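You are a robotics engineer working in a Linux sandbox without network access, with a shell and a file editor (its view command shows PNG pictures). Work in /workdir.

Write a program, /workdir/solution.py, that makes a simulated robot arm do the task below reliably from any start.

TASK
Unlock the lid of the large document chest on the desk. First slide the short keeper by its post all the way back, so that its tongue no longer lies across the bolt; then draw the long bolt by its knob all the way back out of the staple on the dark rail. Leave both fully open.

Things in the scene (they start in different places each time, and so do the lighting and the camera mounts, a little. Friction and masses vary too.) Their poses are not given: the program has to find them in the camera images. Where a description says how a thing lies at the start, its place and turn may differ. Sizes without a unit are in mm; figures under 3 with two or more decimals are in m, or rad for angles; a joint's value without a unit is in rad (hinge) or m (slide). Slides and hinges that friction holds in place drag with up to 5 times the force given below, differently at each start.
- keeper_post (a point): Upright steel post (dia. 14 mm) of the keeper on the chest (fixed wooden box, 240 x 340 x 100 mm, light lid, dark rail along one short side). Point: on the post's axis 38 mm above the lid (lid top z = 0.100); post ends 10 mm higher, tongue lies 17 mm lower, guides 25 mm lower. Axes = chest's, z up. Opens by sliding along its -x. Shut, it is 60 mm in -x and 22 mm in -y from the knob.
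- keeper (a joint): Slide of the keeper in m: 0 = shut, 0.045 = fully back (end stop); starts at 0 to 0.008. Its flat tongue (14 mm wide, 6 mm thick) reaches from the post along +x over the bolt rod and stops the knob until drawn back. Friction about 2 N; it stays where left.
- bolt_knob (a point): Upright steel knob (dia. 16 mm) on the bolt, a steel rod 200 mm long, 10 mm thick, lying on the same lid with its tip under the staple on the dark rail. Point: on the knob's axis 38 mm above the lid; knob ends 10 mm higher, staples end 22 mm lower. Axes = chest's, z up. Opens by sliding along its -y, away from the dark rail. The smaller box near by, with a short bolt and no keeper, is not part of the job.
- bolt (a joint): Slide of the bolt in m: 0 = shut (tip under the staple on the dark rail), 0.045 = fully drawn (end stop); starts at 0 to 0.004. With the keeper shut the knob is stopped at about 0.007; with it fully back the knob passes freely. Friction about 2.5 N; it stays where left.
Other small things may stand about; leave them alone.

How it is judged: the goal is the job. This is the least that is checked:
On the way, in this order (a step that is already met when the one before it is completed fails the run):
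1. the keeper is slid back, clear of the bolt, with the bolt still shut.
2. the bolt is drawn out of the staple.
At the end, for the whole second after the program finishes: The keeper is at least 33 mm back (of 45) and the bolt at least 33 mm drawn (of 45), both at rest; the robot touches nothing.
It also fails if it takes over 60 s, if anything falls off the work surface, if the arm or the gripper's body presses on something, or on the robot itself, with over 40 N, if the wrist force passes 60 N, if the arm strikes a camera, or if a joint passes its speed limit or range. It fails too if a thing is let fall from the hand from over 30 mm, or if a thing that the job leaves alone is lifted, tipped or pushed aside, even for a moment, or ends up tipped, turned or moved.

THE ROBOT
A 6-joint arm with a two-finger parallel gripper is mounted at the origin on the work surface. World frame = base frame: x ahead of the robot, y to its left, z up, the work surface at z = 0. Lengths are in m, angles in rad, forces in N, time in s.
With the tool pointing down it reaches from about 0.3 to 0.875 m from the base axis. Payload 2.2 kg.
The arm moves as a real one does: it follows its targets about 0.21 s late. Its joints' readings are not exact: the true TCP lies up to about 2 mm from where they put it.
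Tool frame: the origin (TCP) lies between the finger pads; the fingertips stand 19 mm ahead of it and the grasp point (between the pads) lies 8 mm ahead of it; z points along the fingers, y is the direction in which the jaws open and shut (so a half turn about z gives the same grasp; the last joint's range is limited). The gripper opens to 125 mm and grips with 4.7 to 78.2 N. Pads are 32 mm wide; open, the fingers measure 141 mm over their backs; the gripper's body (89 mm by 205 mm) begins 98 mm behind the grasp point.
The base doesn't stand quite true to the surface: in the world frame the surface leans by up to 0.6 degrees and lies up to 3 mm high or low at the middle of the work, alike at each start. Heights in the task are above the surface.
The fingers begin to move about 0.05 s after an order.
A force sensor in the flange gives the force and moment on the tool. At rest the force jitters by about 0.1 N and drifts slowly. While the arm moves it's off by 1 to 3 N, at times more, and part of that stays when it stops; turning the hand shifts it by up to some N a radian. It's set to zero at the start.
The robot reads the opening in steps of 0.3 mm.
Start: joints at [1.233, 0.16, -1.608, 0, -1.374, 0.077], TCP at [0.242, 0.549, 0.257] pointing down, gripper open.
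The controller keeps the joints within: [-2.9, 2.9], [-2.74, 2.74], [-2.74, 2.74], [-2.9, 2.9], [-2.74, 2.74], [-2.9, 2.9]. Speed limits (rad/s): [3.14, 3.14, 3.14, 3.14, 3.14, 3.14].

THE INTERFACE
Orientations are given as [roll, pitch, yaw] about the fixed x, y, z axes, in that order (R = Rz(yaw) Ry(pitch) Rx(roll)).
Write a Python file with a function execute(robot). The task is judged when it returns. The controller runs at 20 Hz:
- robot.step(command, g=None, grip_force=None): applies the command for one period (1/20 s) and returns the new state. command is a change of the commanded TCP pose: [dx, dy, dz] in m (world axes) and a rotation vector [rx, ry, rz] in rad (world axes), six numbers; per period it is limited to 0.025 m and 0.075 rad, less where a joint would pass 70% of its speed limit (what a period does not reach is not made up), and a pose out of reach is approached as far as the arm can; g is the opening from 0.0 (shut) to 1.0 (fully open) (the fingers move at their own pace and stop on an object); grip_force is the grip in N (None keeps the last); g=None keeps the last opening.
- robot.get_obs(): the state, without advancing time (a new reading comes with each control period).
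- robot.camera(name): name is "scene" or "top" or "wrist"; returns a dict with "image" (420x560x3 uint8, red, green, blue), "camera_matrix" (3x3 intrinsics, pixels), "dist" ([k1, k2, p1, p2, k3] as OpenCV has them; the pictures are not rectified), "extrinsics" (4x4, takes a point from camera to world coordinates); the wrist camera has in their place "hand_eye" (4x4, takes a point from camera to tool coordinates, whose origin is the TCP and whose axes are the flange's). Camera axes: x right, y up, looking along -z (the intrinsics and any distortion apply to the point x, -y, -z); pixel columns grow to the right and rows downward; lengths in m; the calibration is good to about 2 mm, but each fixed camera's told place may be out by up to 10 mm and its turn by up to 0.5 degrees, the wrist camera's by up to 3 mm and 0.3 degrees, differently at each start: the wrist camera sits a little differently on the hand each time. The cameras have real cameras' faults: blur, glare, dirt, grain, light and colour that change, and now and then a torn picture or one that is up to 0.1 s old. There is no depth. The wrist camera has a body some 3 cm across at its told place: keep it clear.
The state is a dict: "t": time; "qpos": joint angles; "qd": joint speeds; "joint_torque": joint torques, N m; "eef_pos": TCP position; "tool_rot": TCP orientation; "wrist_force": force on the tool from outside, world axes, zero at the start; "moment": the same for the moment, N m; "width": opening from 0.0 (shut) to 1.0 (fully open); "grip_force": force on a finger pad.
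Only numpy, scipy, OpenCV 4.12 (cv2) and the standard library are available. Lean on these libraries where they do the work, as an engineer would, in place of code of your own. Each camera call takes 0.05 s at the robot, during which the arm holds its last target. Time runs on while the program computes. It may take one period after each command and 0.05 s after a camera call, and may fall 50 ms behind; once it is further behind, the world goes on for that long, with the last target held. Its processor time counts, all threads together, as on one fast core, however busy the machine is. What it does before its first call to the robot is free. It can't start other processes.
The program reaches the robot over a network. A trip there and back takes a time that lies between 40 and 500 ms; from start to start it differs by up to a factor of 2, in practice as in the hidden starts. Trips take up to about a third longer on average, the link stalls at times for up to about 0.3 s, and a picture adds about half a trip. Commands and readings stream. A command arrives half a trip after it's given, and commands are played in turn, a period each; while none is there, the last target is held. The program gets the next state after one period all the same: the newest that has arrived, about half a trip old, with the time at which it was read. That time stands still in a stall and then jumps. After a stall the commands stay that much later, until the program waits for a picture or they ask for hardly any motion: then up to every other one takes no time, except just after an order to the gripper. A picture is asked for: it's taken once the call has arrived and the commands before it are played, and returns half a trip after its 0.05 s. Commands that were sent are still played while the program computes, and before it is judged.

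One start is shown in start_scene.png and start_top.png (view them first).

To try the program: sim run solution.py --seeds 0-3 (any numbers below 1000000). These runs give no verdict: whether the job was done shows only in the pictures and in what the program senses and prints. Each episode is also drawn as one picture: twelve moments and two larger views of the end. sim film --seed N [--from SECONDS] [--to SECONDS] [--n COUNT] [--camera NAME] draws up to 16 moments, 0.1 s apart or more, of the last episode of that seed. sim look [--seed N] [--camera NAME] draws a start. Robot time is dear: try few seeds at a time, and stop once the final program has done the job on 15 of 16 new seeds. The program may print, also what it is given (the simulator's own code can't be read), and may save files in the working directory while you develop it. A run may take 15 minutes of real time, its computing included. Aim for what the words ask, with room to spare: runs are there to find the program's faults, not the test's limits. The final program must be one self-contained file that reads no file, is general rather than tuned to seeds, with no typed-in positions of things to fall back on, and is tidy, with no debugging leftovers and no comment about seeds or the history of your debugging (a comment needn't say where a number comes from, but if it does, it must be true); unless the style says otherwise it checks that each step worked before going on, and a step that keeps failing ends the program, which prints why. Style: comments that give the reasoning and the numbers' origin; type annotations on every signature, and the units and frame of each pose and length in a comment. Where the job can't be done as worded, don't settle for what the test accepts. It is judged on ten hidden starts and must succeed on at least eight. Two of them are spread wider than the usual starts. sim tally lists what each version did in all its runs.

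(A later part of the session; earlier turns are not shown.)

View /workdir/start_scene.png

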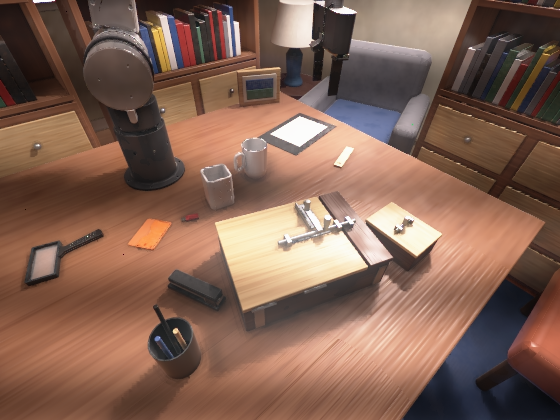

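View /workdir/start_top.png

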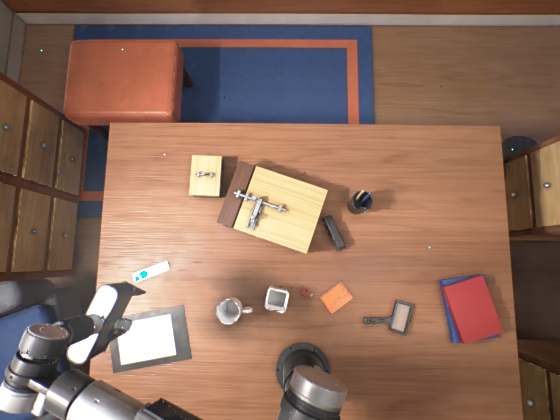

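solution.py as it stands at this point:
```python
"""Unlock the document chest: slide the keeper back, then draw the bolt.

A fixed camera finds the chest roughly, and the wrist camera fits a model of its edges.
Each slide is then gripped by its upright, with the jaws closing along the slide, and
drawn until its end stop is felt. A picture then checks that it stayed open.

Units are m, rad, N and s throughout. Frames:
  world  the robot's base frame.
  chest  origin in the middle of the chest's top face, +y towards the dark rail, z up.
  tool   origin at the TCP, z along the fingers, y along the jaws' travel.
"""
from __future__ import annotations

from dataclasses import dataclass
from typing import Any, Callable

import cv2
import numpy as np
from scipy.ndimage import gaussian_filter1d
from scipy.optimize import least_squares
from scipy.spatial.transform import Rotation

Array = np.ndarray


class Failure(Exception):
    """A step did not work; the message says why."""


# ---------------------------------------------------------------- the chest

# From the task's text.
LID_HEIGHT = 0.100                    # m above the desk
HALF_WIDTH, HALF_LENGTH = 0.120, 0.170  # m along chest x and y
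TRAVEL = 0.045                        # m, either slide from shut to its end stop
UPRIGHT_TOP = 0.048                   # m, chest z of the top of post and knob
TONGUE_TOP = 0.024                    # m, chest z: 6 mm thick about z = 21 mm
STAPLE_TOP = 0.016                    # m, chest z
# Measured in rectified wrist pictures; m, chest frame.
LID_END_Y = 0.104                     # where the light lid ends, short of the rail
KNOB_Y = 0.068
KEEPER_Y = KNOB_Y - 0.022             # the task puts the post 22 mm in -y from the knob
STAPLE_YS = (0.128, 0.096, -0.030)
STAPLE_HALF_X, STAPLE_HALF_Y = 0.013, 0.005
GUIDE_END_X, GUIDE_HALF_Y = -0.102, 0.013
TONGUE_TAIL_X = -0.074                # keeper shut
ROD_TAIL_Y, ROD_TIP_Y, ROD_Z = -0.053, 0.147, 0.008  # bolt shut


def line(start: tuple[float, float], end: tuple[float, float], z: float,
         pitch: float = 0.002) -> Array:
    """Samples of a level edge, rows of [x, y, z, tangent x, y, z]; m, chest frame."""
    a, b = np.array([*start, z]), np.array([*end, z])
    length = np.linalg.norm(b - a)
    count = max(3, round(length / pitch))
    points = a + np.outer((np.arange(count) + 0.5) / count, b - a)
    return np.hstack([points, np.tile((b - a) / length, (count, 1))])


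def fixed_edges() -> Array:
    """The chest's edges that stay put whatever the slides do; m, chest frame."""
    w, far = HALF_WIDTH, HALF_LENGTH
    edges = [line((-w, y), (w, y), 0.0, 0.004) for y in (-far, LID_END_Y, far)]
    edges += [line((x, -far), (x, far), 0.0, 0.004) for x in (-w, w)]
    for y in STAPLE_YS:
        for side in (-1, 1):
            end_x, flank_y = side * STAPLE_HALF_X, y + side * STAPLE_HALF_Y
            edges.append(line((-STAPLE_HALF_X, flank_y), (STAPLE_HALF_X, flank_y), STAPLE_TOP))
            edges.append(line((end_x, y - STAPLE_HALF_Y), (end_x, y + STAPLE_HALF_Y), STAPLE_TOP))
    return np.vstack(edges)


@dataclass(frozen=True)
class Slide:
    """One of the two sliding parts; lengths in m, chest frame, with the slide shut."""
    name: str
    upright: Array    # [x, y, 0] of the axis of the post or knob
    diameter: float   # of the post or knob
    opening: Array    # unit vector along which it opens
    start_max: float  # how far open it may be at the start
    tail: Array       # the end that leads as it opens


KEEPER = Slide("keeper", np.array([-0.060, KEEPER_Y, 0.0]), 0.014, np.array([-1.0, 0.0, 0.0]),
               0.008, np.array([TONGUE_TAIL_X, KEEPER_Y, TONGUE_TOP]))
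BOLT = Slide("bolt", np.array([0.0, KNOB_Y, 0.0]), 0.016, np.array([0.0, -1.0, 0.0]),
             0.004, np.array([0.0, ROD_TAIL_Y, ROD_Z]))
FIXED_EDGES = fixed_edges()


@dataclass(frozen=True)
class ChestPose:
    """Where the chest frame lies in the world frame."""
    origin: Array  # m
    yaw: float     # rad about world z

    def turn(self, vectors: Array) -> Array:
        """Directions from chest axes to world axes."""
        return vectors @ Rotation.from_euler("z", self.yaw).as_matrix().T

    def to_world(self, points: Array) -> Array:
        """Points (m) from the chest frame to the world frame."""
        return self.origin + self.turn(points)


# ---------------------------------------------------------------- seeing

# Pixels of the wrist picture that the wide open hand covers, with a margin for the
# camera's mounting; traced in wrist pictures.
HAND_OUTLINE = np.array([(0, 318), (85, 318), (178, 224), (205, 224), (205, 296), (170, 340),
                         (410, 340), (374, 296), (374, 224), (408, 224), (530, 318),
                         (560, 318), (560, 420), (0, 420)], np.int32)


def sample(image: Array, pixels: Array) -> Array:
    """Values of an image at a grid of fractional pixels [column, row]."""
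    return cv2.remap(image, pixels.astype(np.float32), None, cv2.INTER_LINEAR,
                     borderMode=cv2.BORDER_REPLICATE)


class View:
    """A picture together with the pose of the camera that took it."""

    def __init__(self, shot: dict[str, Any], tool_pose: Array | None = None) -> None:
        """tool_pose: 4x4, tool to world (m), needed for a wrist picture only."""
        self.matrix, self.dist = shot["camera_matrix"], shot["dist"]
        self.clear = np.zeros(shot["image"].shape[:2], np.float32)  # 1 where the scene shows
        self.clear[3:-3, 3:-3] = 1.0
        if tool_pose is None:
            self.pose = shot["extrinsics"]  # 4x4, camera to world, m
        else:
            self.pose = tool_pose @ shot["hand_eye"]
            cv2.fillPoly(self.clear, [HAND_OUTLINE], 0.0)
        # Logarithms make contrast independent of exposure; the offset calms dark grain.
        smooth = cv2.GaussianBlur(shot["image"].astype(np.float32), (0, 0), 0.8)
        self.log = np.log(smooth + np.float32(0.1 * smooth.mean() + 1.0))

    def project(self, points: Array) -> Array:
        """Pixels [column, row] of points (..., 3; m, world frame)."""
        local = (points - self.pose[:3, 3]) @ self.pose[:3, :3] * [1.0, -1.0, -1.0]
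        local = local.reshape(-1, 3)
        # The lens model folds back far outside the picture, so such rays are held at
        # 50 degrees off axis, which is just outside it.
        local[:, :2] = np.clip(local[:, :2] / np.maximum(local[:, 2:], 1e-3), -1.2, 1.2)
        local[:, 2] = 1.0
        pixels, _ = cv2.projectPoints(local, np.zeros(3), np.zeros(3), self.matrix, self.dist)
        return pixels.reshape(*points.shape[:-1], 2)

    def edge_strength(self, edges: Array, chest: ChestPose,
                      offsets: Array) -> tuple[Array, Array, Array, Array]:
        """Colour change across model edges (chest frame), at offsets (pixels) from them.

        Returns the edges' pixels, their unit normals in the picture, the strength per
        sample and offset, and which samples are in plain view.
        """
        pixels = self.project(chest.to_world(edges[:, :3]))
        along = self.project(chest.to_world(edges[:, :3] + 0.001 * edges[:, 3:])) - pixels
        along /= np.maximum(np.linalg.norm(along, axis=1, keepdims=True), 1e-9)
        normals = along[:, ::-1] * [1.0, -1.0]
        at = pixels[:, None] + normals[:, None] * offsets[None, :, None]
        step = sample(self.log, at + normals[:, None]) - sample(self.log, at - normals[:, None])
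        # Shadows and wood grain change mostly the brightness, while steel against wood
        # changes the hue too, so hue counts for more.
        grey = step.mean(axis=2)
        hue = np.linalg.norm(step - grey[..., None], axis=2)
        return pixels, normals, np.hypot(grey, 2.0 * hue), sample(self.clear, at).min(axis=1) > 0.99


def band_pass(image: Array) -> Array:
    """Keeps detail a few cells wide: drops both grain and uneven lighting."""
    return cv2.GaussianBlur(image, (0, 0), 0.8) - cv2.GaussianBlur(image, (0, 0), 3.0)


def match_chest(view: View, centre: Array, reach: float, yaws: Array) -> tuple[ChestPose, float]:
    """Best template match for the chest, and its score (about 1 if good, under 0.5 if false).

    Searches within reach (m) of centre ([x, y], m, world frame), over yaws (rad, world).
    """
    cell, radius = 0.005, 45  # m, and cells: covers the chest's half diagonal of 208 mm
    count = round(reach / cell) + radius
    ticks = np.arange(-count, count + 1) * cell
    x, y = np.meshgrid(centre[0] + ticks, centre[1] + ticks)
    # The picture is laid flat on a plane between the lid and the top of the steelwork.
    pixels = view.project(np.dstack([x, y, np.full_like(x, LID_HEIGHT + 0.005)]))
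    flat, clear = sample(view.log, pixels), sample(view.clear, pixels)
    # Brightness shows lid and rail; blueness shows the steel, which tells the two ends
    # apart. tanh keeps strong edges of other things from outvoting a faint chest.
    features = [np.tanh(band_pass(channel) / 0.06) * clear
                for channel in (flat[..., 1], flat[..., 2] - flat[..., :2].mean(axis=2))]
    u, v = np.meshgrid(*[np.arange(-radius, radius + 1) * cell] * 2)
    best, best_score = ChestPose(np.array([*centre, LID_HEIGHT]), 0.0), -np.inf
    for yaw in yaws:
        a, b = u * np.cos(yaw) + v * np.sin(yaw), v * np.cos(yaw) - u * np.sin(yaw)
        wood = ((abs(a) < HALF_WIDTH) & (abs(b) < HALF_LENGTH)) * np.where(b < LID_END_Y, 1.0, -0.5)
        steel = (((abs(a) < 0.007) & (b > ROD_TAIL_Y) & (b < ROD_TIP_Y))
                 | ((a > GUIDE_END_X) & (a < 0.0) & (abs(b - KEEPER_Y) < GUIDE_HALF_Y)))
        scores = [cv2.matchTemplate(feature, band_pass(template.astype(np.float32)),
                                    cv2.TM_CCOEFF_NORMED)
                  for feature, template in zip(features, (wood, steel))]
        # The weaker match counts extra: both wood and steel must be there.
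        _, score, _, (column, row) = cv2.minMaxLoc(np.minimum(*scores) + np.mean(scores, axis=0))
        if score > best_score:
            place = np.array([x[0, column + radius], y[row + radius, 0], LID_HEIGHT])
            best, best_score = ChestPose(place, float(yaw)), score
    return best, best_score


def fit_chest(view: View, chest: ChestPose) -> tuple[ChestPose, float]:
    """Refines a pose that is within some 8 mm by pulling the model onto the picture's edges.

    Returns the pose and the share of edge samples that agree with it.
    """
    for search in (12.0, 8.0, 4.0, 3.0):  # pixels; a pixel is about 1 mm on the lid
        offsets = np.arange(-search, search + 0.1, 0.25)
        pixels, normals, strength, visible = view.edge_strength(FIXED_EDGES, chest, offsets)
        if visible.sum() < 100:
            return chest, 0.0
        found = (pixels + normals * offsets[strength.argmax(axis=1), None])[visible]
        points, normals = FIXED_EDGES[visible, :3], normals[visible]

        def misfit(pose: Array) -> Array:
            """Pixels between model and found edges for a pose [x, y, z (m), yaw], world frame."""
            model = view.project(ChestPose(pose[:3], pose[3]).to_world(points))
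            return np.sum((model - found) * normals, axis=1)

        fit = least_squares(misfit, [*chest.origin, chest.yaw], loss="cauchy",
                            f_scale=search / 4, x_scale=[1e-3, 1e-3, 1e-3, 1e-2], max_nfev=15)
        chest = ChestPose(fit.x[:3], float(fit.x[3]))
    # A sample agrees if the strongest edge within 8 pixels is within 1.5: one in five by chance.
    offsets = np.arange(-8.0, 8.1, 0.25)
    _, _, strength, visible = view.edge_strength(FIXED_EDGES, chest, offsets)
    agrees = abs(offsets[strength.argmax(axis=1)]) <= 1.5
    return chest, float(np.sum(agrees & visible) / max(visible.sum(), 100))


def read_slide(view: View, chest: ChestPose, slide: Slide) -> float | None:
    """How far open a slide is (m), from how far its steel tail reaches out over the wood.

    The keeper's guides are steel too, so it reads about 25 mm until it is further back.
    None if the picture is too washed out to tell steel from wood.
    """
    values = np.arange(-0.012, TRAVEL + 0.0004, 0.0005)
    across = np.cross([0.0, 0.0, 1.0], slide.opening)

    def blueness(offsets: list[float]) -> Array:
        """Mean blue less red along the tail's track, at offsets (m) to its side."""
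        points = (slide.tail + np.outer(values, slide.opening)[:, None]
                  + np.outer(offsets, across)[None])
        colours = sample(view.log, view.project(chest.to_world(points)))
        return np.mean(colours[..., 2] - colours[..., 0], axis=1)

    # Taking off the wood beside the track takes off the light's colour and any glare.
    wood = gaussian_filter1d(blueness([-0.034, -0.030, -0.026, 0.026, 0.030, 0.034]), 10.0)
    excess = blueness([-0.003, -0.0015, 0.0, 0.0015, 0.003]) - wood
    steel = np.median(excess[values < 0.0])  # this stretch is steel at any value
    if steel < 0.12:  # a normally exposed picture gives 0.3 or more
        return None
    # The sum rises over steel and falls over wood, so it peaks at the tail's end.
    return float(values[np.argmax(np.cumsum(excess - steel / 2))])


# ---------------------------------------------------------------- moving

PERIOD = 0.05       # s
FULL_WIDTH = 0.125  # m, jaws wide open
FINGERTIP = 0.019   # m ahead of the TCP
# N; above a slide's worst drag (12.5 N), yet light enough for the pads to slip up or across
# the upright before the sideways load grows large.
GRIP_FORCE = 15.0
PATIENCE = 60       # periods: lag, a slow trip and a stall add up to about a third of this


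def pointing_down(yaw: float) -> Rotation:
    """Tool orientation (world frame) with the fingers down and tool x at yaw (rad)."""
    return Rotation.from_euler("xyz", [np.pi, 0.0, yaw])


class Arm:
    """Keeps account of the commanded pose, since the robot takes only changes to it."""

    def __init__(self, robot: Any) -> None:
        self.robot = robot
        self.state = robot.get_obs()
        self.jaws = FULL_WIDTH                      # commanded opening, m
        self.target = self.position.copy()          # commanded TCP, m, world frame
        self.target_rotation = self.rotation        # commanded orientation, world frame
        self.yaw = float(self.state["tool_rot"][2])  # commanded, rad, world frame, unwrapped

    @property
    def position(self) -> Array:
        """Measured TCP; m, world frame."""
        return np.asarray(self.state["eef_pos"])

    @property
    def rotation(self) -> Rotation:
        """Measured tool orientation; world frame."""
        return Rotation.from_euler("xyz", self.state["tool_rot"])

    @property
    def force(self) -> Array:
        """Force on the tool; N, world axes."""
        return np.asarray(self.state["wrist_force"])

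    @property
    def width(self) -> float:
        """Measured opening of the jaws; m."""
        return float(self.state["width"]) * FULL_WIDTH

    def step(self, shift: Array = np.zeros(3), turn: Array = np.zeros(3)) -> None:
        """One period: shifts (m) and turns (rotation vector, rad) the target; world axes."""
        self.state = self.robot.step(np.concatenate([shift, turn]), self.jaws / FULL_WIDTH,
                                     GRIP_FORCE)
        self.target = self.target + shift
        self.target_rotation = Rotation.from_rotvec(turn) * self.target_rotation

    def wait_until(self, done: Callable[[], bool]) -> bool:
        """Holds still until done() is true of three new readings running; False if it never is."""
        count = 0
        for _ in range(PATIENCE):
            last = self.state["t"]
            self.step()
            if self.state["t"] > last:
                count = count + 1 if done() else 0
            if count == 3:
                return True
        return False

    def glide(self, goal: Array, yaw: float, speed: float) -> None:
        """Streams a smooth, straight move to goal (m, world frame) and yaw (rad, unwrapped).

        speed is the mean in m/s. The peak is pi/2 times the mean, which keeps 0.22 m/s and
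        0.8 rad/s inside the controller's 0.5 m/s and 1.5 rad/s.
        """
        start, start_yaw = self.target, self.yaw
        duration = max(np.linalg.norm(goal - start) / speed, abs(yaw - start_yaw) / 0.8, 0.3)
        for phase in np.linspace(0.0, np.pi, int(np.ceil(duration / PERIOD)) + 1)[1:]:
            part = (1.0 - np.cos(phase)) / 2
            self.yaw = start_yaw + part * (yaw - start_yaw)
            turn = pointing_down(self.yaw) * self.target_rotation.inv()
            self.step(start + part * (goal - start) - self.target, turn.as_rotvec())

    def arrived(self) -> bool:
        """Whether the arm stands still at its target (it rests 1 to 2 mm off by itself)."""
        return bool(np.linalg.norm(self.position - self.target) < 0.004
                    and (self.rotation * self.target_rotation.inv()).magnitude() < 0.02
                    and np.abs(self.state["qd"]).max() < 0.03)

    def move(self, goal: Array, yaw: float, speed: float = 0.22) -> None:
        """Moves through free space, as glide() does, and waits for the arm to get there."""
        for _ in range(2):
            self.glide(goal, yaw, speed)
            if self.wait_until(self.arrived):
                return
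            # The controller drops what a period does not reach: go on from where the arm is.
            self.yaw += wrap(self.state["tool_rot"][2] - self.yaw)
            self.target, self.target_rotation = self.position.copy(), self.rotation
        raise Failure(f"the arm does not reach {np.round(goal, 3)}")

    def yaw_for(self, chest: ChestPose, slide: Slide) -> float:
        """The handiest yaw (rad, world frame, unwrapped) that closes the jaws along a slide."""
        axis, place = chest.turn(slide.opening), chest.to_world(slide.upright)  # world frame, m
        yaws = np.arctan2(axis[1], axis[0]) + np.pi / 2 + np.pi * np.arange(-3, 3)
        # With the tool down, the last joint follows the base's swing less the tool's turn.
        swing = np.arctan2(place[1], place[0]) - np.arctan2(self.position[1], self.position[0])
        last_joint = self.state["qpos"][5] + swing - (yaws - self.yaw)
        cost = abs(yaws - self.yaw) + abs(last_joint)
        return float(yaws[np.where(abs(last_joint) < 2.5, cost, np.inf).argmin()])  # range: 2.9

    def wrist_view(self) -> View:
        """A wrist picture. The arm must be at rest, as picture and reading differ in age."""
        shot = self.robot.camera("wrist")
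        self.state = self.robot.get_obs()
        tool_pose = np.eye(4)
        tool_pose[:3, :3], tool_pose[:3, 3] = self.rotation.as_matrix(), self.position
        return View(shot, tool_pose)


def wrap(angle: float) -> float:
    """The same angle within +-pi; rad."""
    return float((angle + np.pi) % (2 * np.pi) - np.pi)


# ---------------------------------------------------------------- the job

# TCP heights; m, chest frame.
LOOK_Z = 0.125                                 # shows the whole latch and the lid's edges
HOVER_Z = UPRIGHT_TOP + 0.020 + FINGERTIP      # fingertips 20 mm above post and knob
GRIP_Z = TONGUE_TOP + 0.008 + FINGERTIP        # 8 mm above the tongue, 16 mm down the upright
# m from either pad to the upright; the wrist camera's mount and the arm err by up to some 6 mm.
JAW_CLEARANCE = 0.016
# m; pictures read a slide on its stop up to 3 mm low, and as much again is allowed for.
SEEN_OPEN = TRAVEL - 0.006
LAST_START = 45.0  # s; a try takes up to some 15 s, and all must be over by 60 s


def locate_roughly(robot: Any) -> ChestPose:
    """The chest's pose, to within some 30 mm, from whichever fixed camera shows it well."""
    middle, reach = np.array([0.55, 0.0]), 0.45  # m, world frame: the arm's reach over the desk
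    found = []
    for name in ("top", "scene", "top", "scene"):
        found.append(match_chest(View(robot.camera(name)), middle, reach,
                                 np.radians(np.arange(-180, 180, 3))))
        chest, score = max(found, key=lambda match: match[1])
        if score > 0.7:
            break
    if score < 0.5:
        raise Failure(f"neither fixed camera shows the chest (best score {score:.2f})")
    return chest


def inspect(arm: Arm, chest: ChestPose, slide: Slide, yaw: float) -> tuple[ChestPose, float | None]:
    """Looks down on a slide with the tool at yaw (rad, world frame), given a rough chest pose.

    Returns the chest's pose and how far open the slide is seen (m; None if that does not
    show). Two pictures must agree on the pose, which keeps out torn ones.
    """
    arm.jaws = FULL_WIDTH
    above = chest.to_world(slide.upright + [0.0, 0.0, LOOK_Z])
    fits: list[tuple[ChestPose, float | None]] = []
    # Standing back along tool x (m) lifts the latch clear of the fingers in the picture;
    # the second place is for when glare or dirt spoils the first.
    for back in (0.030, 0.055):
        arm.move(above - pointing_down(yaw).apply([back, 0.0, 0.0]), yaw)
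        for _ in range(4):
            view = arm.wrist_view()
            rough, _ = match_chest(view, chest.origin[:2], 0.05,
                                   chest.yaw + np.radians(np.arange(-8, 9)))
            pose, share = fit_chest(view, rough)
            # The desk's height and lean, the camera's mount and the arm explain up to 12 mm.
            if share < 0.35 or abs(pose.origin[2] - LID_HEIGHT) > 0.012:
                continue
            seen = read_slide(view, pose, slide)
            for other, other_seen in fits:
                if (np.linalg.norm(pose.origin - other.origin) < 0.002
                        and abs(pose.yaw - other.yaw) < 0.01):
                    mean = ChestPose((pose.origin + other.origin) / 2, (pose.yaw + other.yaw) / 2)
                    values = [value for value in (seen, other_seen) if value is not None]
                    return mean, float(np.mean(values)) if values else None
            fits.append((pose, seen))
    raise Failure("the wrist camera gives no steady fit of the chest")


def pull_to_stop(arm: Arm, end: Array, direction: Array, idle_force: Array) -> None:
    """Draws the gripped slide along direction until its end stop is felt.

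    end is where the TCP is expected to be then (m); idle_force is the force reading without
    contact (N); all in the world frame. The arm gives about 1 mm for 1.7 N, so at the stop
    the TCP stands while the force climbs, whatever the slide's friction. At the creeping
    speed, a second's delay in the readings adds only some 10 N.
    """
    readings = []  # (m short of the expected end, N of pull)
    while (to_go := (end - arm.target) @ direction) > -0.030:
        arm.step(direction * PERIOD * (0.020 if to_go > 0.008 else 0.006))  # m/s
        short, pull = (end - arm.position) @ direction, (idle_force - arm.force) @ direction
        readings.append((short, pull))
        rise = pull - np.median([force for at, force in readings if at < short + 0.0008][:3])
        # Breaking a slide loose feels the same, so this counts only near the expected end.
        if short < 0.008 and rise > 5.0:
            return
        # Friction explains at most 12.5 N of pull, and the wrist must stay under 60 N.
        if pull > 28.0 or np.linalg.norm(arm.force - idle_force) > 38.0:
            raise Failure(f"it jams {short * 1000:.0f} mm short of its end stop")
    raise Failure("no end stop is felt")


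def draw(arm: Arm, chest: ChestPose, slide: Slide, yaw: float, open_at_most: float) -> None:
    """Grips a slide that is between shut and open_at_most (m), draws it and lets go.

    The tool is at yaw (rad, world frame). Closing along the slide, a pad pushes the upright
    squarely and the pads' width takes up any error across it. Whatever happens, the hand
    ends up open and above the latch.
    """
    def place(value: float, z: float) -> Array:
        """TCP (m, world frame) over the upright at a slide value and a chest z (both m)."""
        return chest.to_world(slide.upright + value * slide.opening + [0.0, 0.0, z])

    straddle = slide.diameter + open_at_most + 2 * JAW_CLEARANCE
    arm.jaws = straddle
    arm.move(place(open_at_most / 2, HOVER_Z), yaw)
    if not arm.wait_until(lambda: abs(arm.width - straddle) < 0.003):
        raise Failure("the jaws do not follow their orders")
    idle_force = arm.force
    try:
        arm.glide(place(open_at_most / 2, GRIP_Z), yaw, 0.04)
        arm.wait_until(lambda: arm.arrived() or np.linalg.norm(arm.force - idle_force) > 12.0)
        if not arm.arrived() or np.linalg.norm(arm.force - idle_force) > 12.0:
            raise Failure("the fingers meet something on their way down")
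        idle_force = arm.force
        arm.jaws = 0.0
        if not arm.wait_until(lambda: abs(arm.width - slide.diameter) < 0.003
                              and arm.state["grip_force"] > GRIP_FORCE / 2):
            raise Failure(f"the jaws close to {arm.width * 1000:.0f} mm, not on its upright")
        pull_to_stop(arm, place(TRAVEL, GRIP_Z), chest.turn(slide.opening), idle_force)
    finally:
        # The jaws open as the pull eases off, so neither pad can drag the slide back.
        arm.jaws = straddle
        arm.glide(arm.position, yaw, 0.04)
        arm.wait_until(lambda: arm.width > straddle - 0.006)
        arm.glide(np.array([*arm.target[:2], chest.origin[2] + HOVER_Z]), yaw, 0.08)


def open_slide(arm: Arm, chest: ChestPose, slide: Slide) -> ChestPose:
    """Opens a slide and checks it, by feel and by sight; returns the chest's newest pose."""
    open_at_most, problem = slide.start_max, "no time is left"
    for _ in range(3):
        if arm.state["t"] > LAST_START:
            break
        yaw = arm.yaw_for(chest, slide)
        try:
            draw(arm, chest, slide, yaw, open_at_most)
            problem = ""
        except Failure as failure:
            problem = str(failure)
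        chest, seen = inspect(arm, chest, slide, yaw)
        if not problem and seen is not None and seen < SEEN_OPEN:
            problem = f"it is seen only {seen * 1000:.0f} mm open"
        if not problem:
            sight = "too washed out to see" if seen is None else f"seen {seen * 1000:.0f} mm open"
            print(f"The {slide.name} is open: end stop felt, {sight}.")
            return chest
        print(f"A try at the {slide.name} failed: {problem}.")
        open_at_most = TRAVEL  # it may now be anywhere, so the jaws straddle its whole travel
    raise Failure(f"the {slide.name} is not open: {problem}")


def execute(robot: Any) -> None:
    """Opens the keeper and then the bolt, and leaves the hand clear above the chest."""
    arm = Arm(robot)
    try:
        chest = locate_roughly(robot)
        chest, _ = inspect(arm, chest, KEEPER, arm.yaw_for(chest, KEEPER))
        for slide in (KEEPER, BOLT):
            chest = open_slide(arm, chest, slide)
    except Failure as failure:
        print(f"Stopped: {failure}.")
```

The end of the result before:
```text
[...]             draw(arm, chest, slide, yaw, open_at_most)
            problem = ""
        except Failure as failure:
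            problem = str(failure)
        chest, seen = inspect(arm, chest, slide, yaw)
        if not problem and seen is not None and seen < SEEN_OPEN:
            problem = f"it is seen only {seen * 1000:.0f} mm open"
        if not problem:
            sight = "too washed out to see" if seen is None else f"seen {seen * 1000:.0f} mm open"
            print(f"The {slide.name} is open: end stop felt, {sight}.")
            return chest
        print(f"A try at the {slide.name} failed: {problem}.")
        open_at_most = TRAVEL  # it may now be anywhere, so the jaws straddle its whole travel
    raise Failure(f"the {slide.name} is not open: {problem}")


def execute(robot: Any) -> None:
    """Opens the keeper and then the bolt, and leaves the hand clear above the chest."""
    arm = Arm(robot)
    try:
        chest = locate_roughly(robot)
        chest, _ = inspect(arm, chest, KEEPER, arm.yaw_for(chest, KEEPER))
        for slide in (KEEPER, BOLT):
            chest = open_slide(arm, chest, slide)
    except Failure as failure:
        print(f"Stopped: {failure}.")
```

```bash
cd /workdir; python3 - <<'E'
s=open('solution.py').read()
s=s.replace("ROD_TAIL_Y, ROD_TIP_Y, ROD_Z = -0.053, 0.147, 0.008  # bolt shut","ROD_TAIL_Y, ROD_TIP_Y = -0.053, 0.147  # bolt shut")
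s=s.replace("np.array([0.0, ROD_TAIL_Y, ROD_Z])","np.array([0.0, ROD_TAIL_Y, STAPLE_TOP / 2])")
s=s.replace("a normally exposed picture gives 0.3 or more","a normally exposed picture gives about 0.4")
open('solution.py','w').write(s)
E
sim run solution.py --seeds 100-103
```

```text
seed 100: ran (28.73 s, 0.56 s of it while the program computed)
  peaks (forces smoothed over 0.04 s; joint_speed as a share of its limit): {'wrist_N': 16.95, 'joint_speed': 0.39}
  printed:
    The keeper is open: end stop felt, seen 45 mm open.
    The bolt is open: end stop felt, seen 45 mm open.
seed 101: ran (28.25 s, 0.44 s of it while the program computed)
  peaks (forces smoothed over 0.04 s; joint_speed as a share of its limit): {'wrist_N': 19.04, 'joint_speed': 0.42}
  printed:
    The keeper is open: end stop felt, seen 45 mm open.
    The bolt is open: end stop felt, seen 44 mm open.
seed 102: ran (28.66 s, 0.47 s of it while the program computed)
  peaks (forces smoothed over 0.04 s; joint_speed as a share of its limit): {'wrist_N': 16.07, 'joint_speed': 0.38}
  printed:
    The keeper is open: end stop felt, seen 44 mm open.
    The bolt is open: end stop felt, seen 45 mm open.
seed 103: ran (27.6 s, 0.37 s of it while the program computed)
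  peaks (forces smoothed over 0.04 s; joint_speed as a share of its limit): {'wrist_N': 17.05, 'joint_speed': 0.41}
  printed:
    The keeper is open: end stop felt, seen 44 mm open.
    The bolt is open: end stop felt, seen 45 mm open.
seed 100 drawn, picture: /workdir/pics/film_13_100.png
seed 101 drawn, picture: /workdir/pics/film_13_101.png
seed 102 drawn, picture: /workdir/pics/film_13_102.png
seed 103 drawn, picture: /workdir/pics/film_13_103.png
4 run
```

View /workdir/pics/film_13_101.png

```bash
cd /workdir; sim run solution.py --seeds 104-109 | grep -v drawn
```

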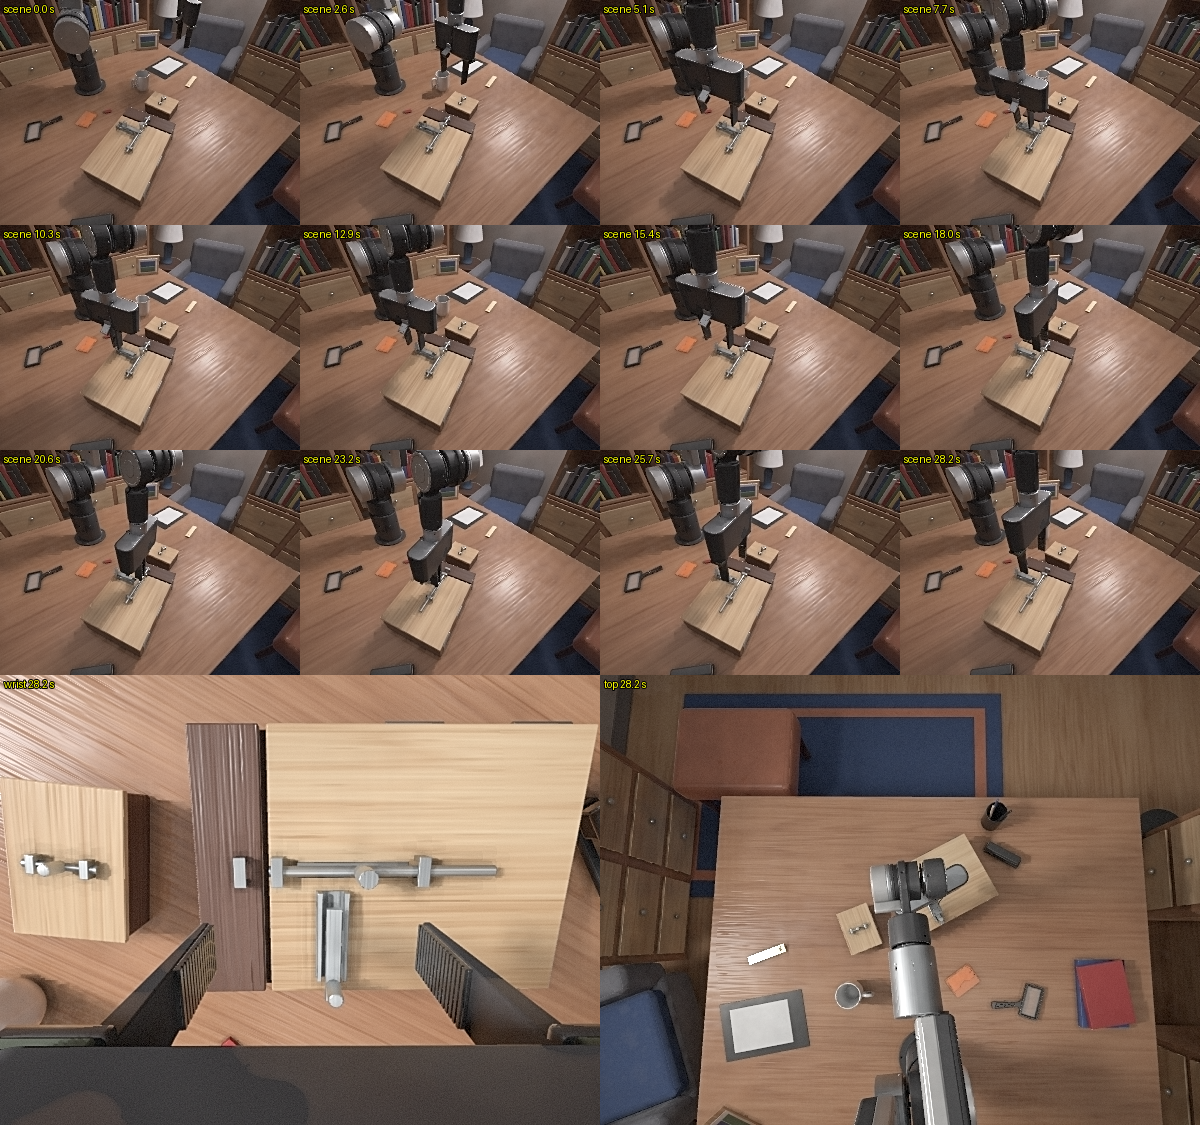

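```text
seed 104: ran (25.49 s, 0.34 s of it while the program computed)
  peaks (forces smoothed over 0.04 s; joint_speed as a share of its limit): {'wrist_N': 12.35, 'joint_speed': 0.39}
  printed:
    The keeper is open: end stop felt, seen 45 mm open.
    The bolt is open: end stop felt, seen 45 mm open.
seed 105: ran (29.06 s, 0.52 s of it while the program computed)
  peaks (forces smoothed over 0.04 s; joint_speed as a share of its limit): {'wrist_N': 19.47, 'joint_speed': 0.39}
  printed:
    The keeper is open: end stop felt, seen 45 mm open.
    The bolt is open: end stop felt, seen 45 mm open.
seed 106: ran (30.14 s, 0.46 s of it while the program computed)
  peaks (forces smoothed over 0.04 s; joint_speed as a share of its limit): {'wrist_N': 19.58, 'joint_speed': 0.41}
  printed:
    The keeper is open: end stop felt, seen 45 mm open.
    The bolt is open: end stop felt, seen 45 mm open.
seed 107: ran (30.37 s, 0.65 s of it while the program computed)
  peaks (forces smoothed over 0.04 s; joint_speed as a share of its limit): {'wrist_N': 19.81, 'joint_speed': 0.41}
  printed:
    The keeper is open: end stop felt, seen 44 mm open.
    The bolt is open: end stop felt, seen 44 mm open.
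seed 108: ran (27.21 s, 0.33 s of it while the program computed)
  peaks (forces smoothed over 0.04 s; joint_speed as a share of its limit): {'wrist_N': 21.19, 'joint_speed': 0.4}
  printed:
    The keeper is open: end stop felt, seen 45 mm open.
    The bolt is open: end stop felt, seen 43 mm open.
seed 109: ran (28.0 s, 0.51 s of it while the program computed)
  peaks (forces smoothed over 0.04 s; joint_speed as a share of its limit): {'wrist_N': 14.08, 'joint_speed': 0.4}
  printed:
    The keeper is open: end stop felt, seen 44 mm open.
    The bolt is open: end stop felt, seen 43 mm open.
6 run
```

```bash
cd /workdir; sim run solution.py --seeds 110-115 | grep -v drawn; sim tally; python3 -c "
import cv2,glob,numpy as np
I=[cv2.imread(glob.glob(f'pics/film_*_{s}.png')[0]) for s in range(100,116)]
T=[np.hstack([i[725:1063,130:530],np.vstack([cv2.resize(i[:225,:300],(225,169)),cv2.resize(i[450:675,900:],(225,169))])]) for i in I]
cv2.imwrite('m.png',np.vstack([np.hstack(T[k:k+4]) for k in range(0,16,4)]))"
```

View /workdir/m.png

```text
seed 110: ran (27.92 s, 0.48 s of it while the program computed)
  peaks (forces smoothed over 0.04 s; joint_speed as a share of its limit): {'wrist_N': 20.19, 'joint_speed': 0.4}
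  printed:
    The keeper is open: end stop felt, seen 44 mm open.
    The bolt is open: end stop felt, seen 45 mm open.
seed 111: ran (29.55 s, 0.4 s of it while the program computed)
  peaks (forces smoothed over 0.04 s; joint_speed as a share of its limit): {'wrist_N': 20.94, 'joint_speed': 0.4}
  printed:
    The keeper is open: end stop felt, seen 45 mm open.
    The bolt is open: end stop felt, seen 45 mm open.
seed 112: ran (27.07 s, 0.56 s of it while the program computed)
  peaks (forces smoothed over 0.04 s; joint_speed as a share of its limit): {'wrist_N': 14.07, 'joint_speed': 0.38}
  printed:
    The keeper is open: end stop felt, seen 44 mm open.
    The bolt is open: end stop felt, seen 45 mm open.
seed 113: ran (29.75 s, 0.58 s of it while the program computed)
  peaks (forces smoothed over 0.04 s; joint_speed as a share of its limit): {'wrist_N': 18.78, 'joint_speed': 0.41}
  printed:
    The keeper is open: end stop felt, seen 45 mm open.
    The bolt is open: end stop felt, seen 43 mm open.
seed 114: ran (29.55 s, 0.28 s of it while the program computed)
  peaks (forces smoothed over 0.04 s; joint_speed as a share of its limit): {'wrist_N': 20.28, 'joint_speed': 0.41}
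  printed:
    The keeper is open: end stop felt, seen 45 mm open.
    The bolt is open: end stop felt, seen 45 mm open.
seed 115: ran (27.25 s, 0.42 s of it while the program computed)
  peaks (forces smoothed over 0.04 s; joint_speed as a share of its limit): {'wrist_N': 19.64, 'joint_speed': 0.41}
  printed:
    The keeper is open: end stop felt, seen 45 mm open.
    The bolt is open: end stop felt, seen 44 mm open.
6 run
version 1, probe.py: 1 runs, on seeds 1; peak wrist force 0 N, highest fall 0 mm, largest shift of a thing to be left alone 0 mm
version 2, probe2.py: 2 runs, on seeds 1-2; peak wrist force 4 N, highest fall 0 mm, largest shift of a thing to be left alone 0 mm
version 3, probe3.py: 1 runs, on seeds 3; peak wrist force 21 N, highest fall 0 mm, largest shift of a thing to be left alone 0 mm
version 4, dev.py: 4 runs, on seeds 10-13; peak wrist force 22 N, highest fall 0 mm, largest shift of a thing to be left alone 0 mm
version 5, dev2.py: 1 runs, on seeds 11; peak wrist force 24 N, highest fall 0 mm, largest shift of a thing to be left alone 0 mm
version 6, solution.py as it stands: 16 runs, on seeds 100-115; peak wrist force 21 N, highest fall 0 mm, largest shift of a thing to be left alone 0 mm
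```

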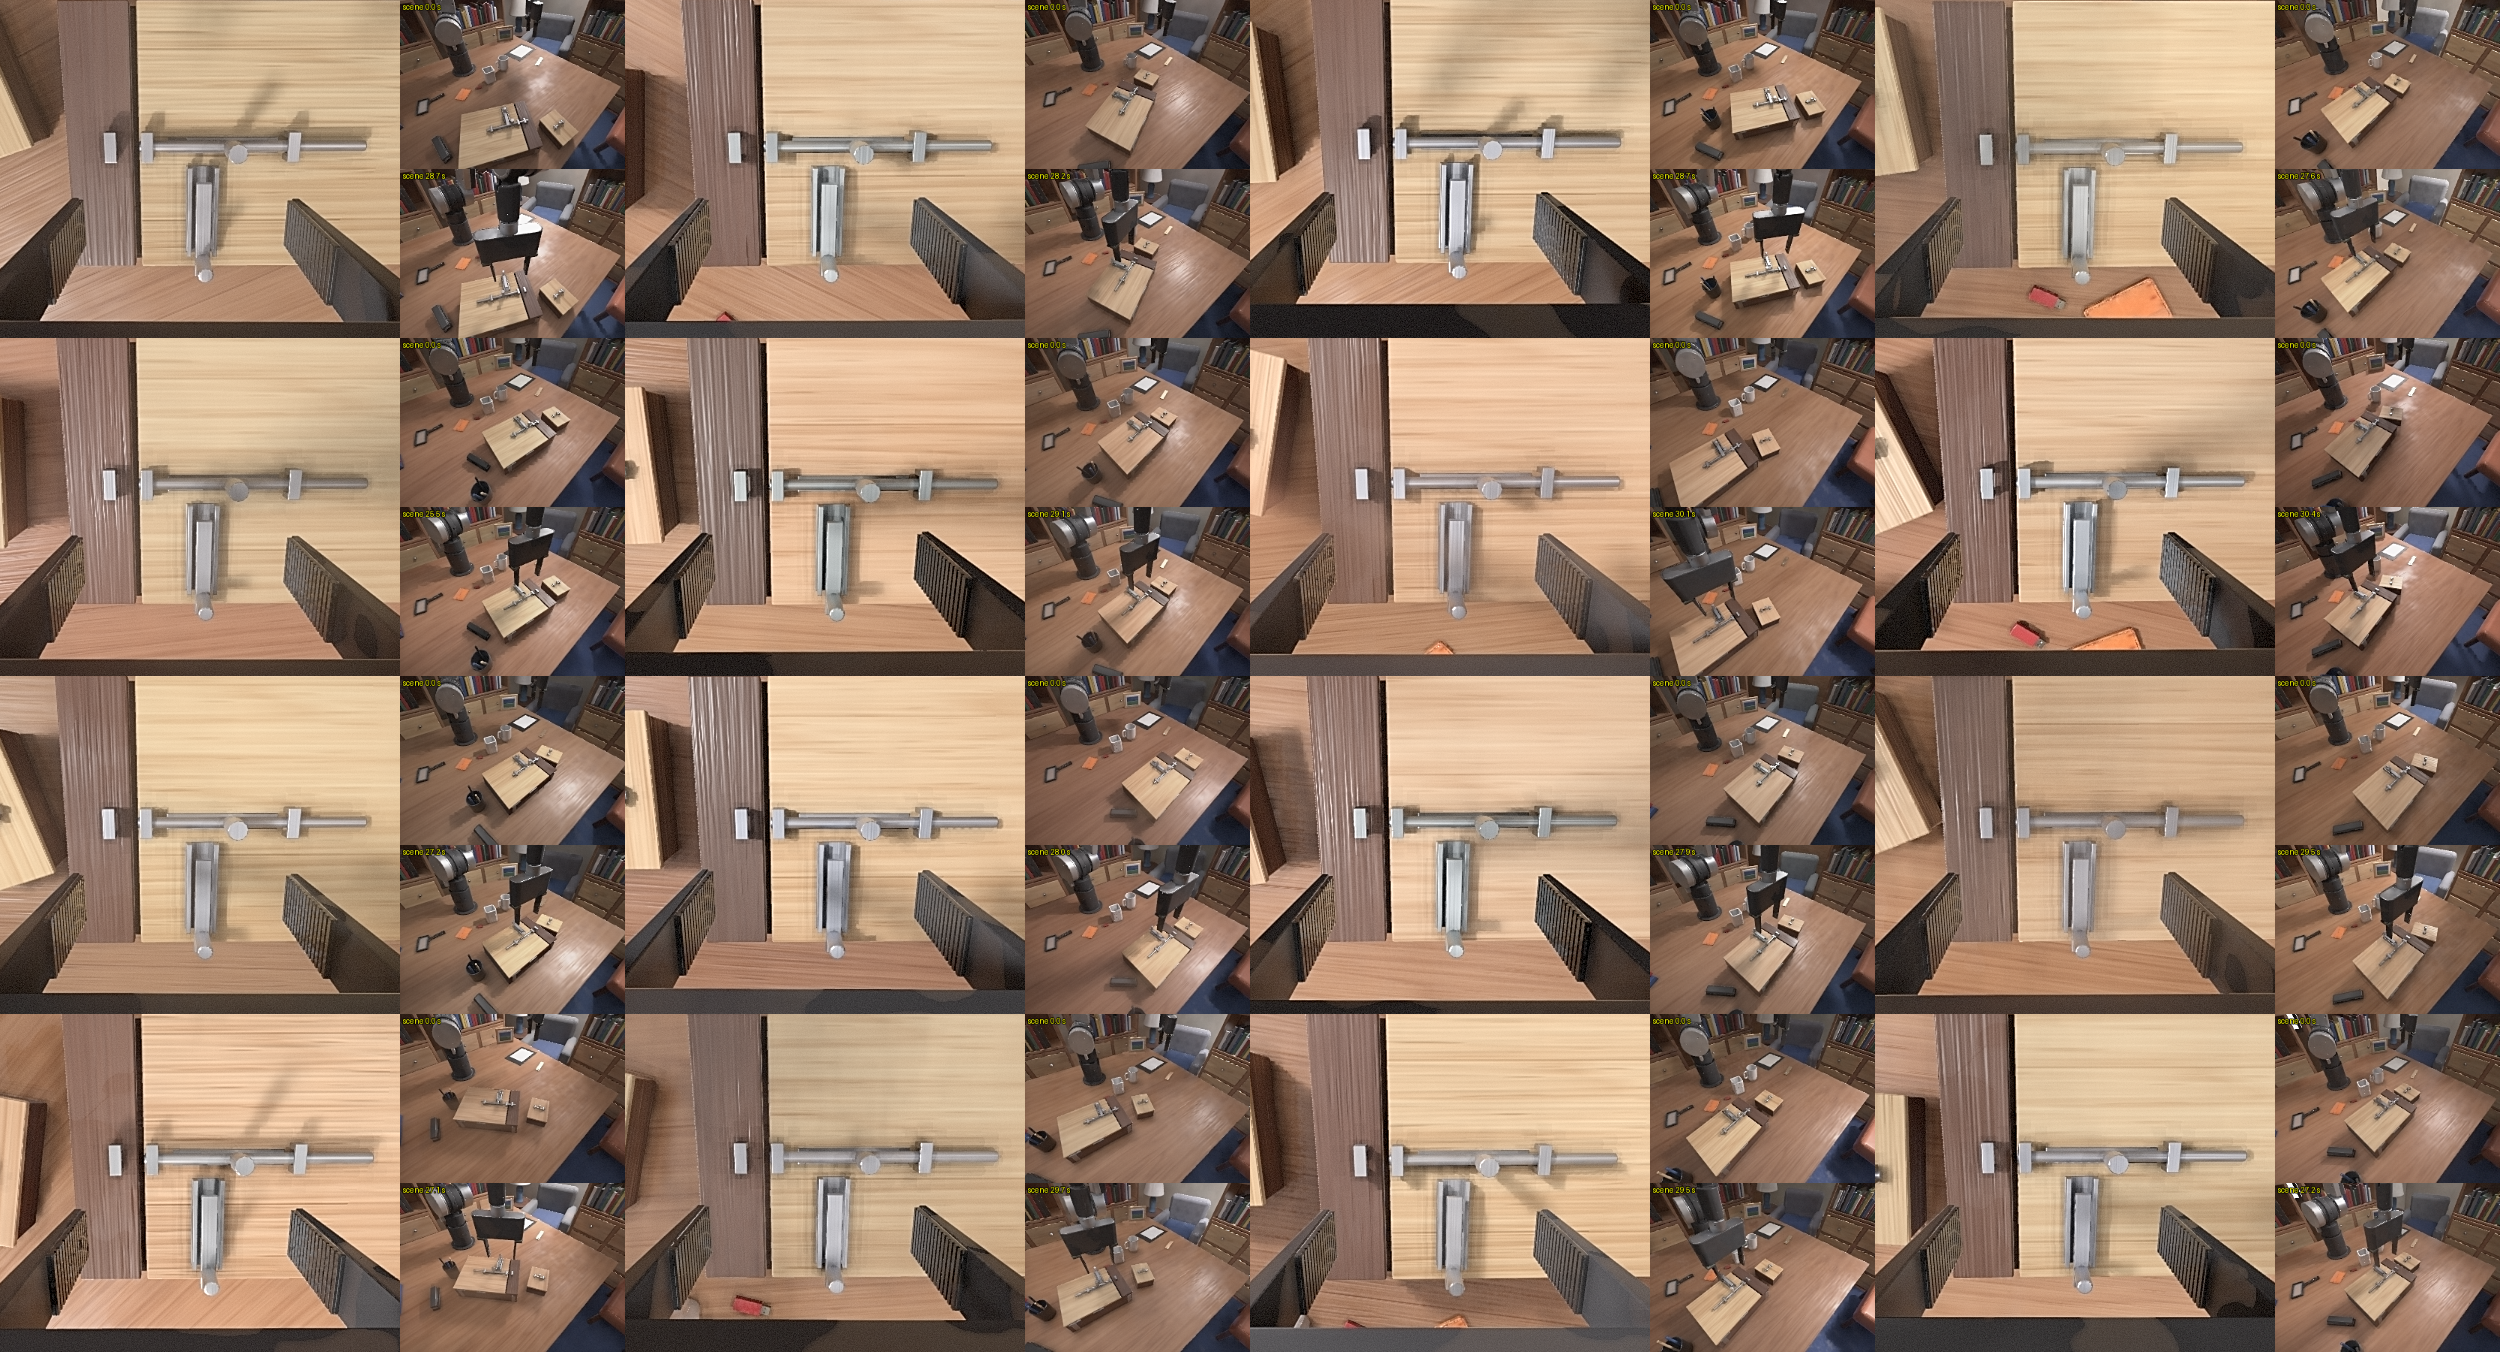

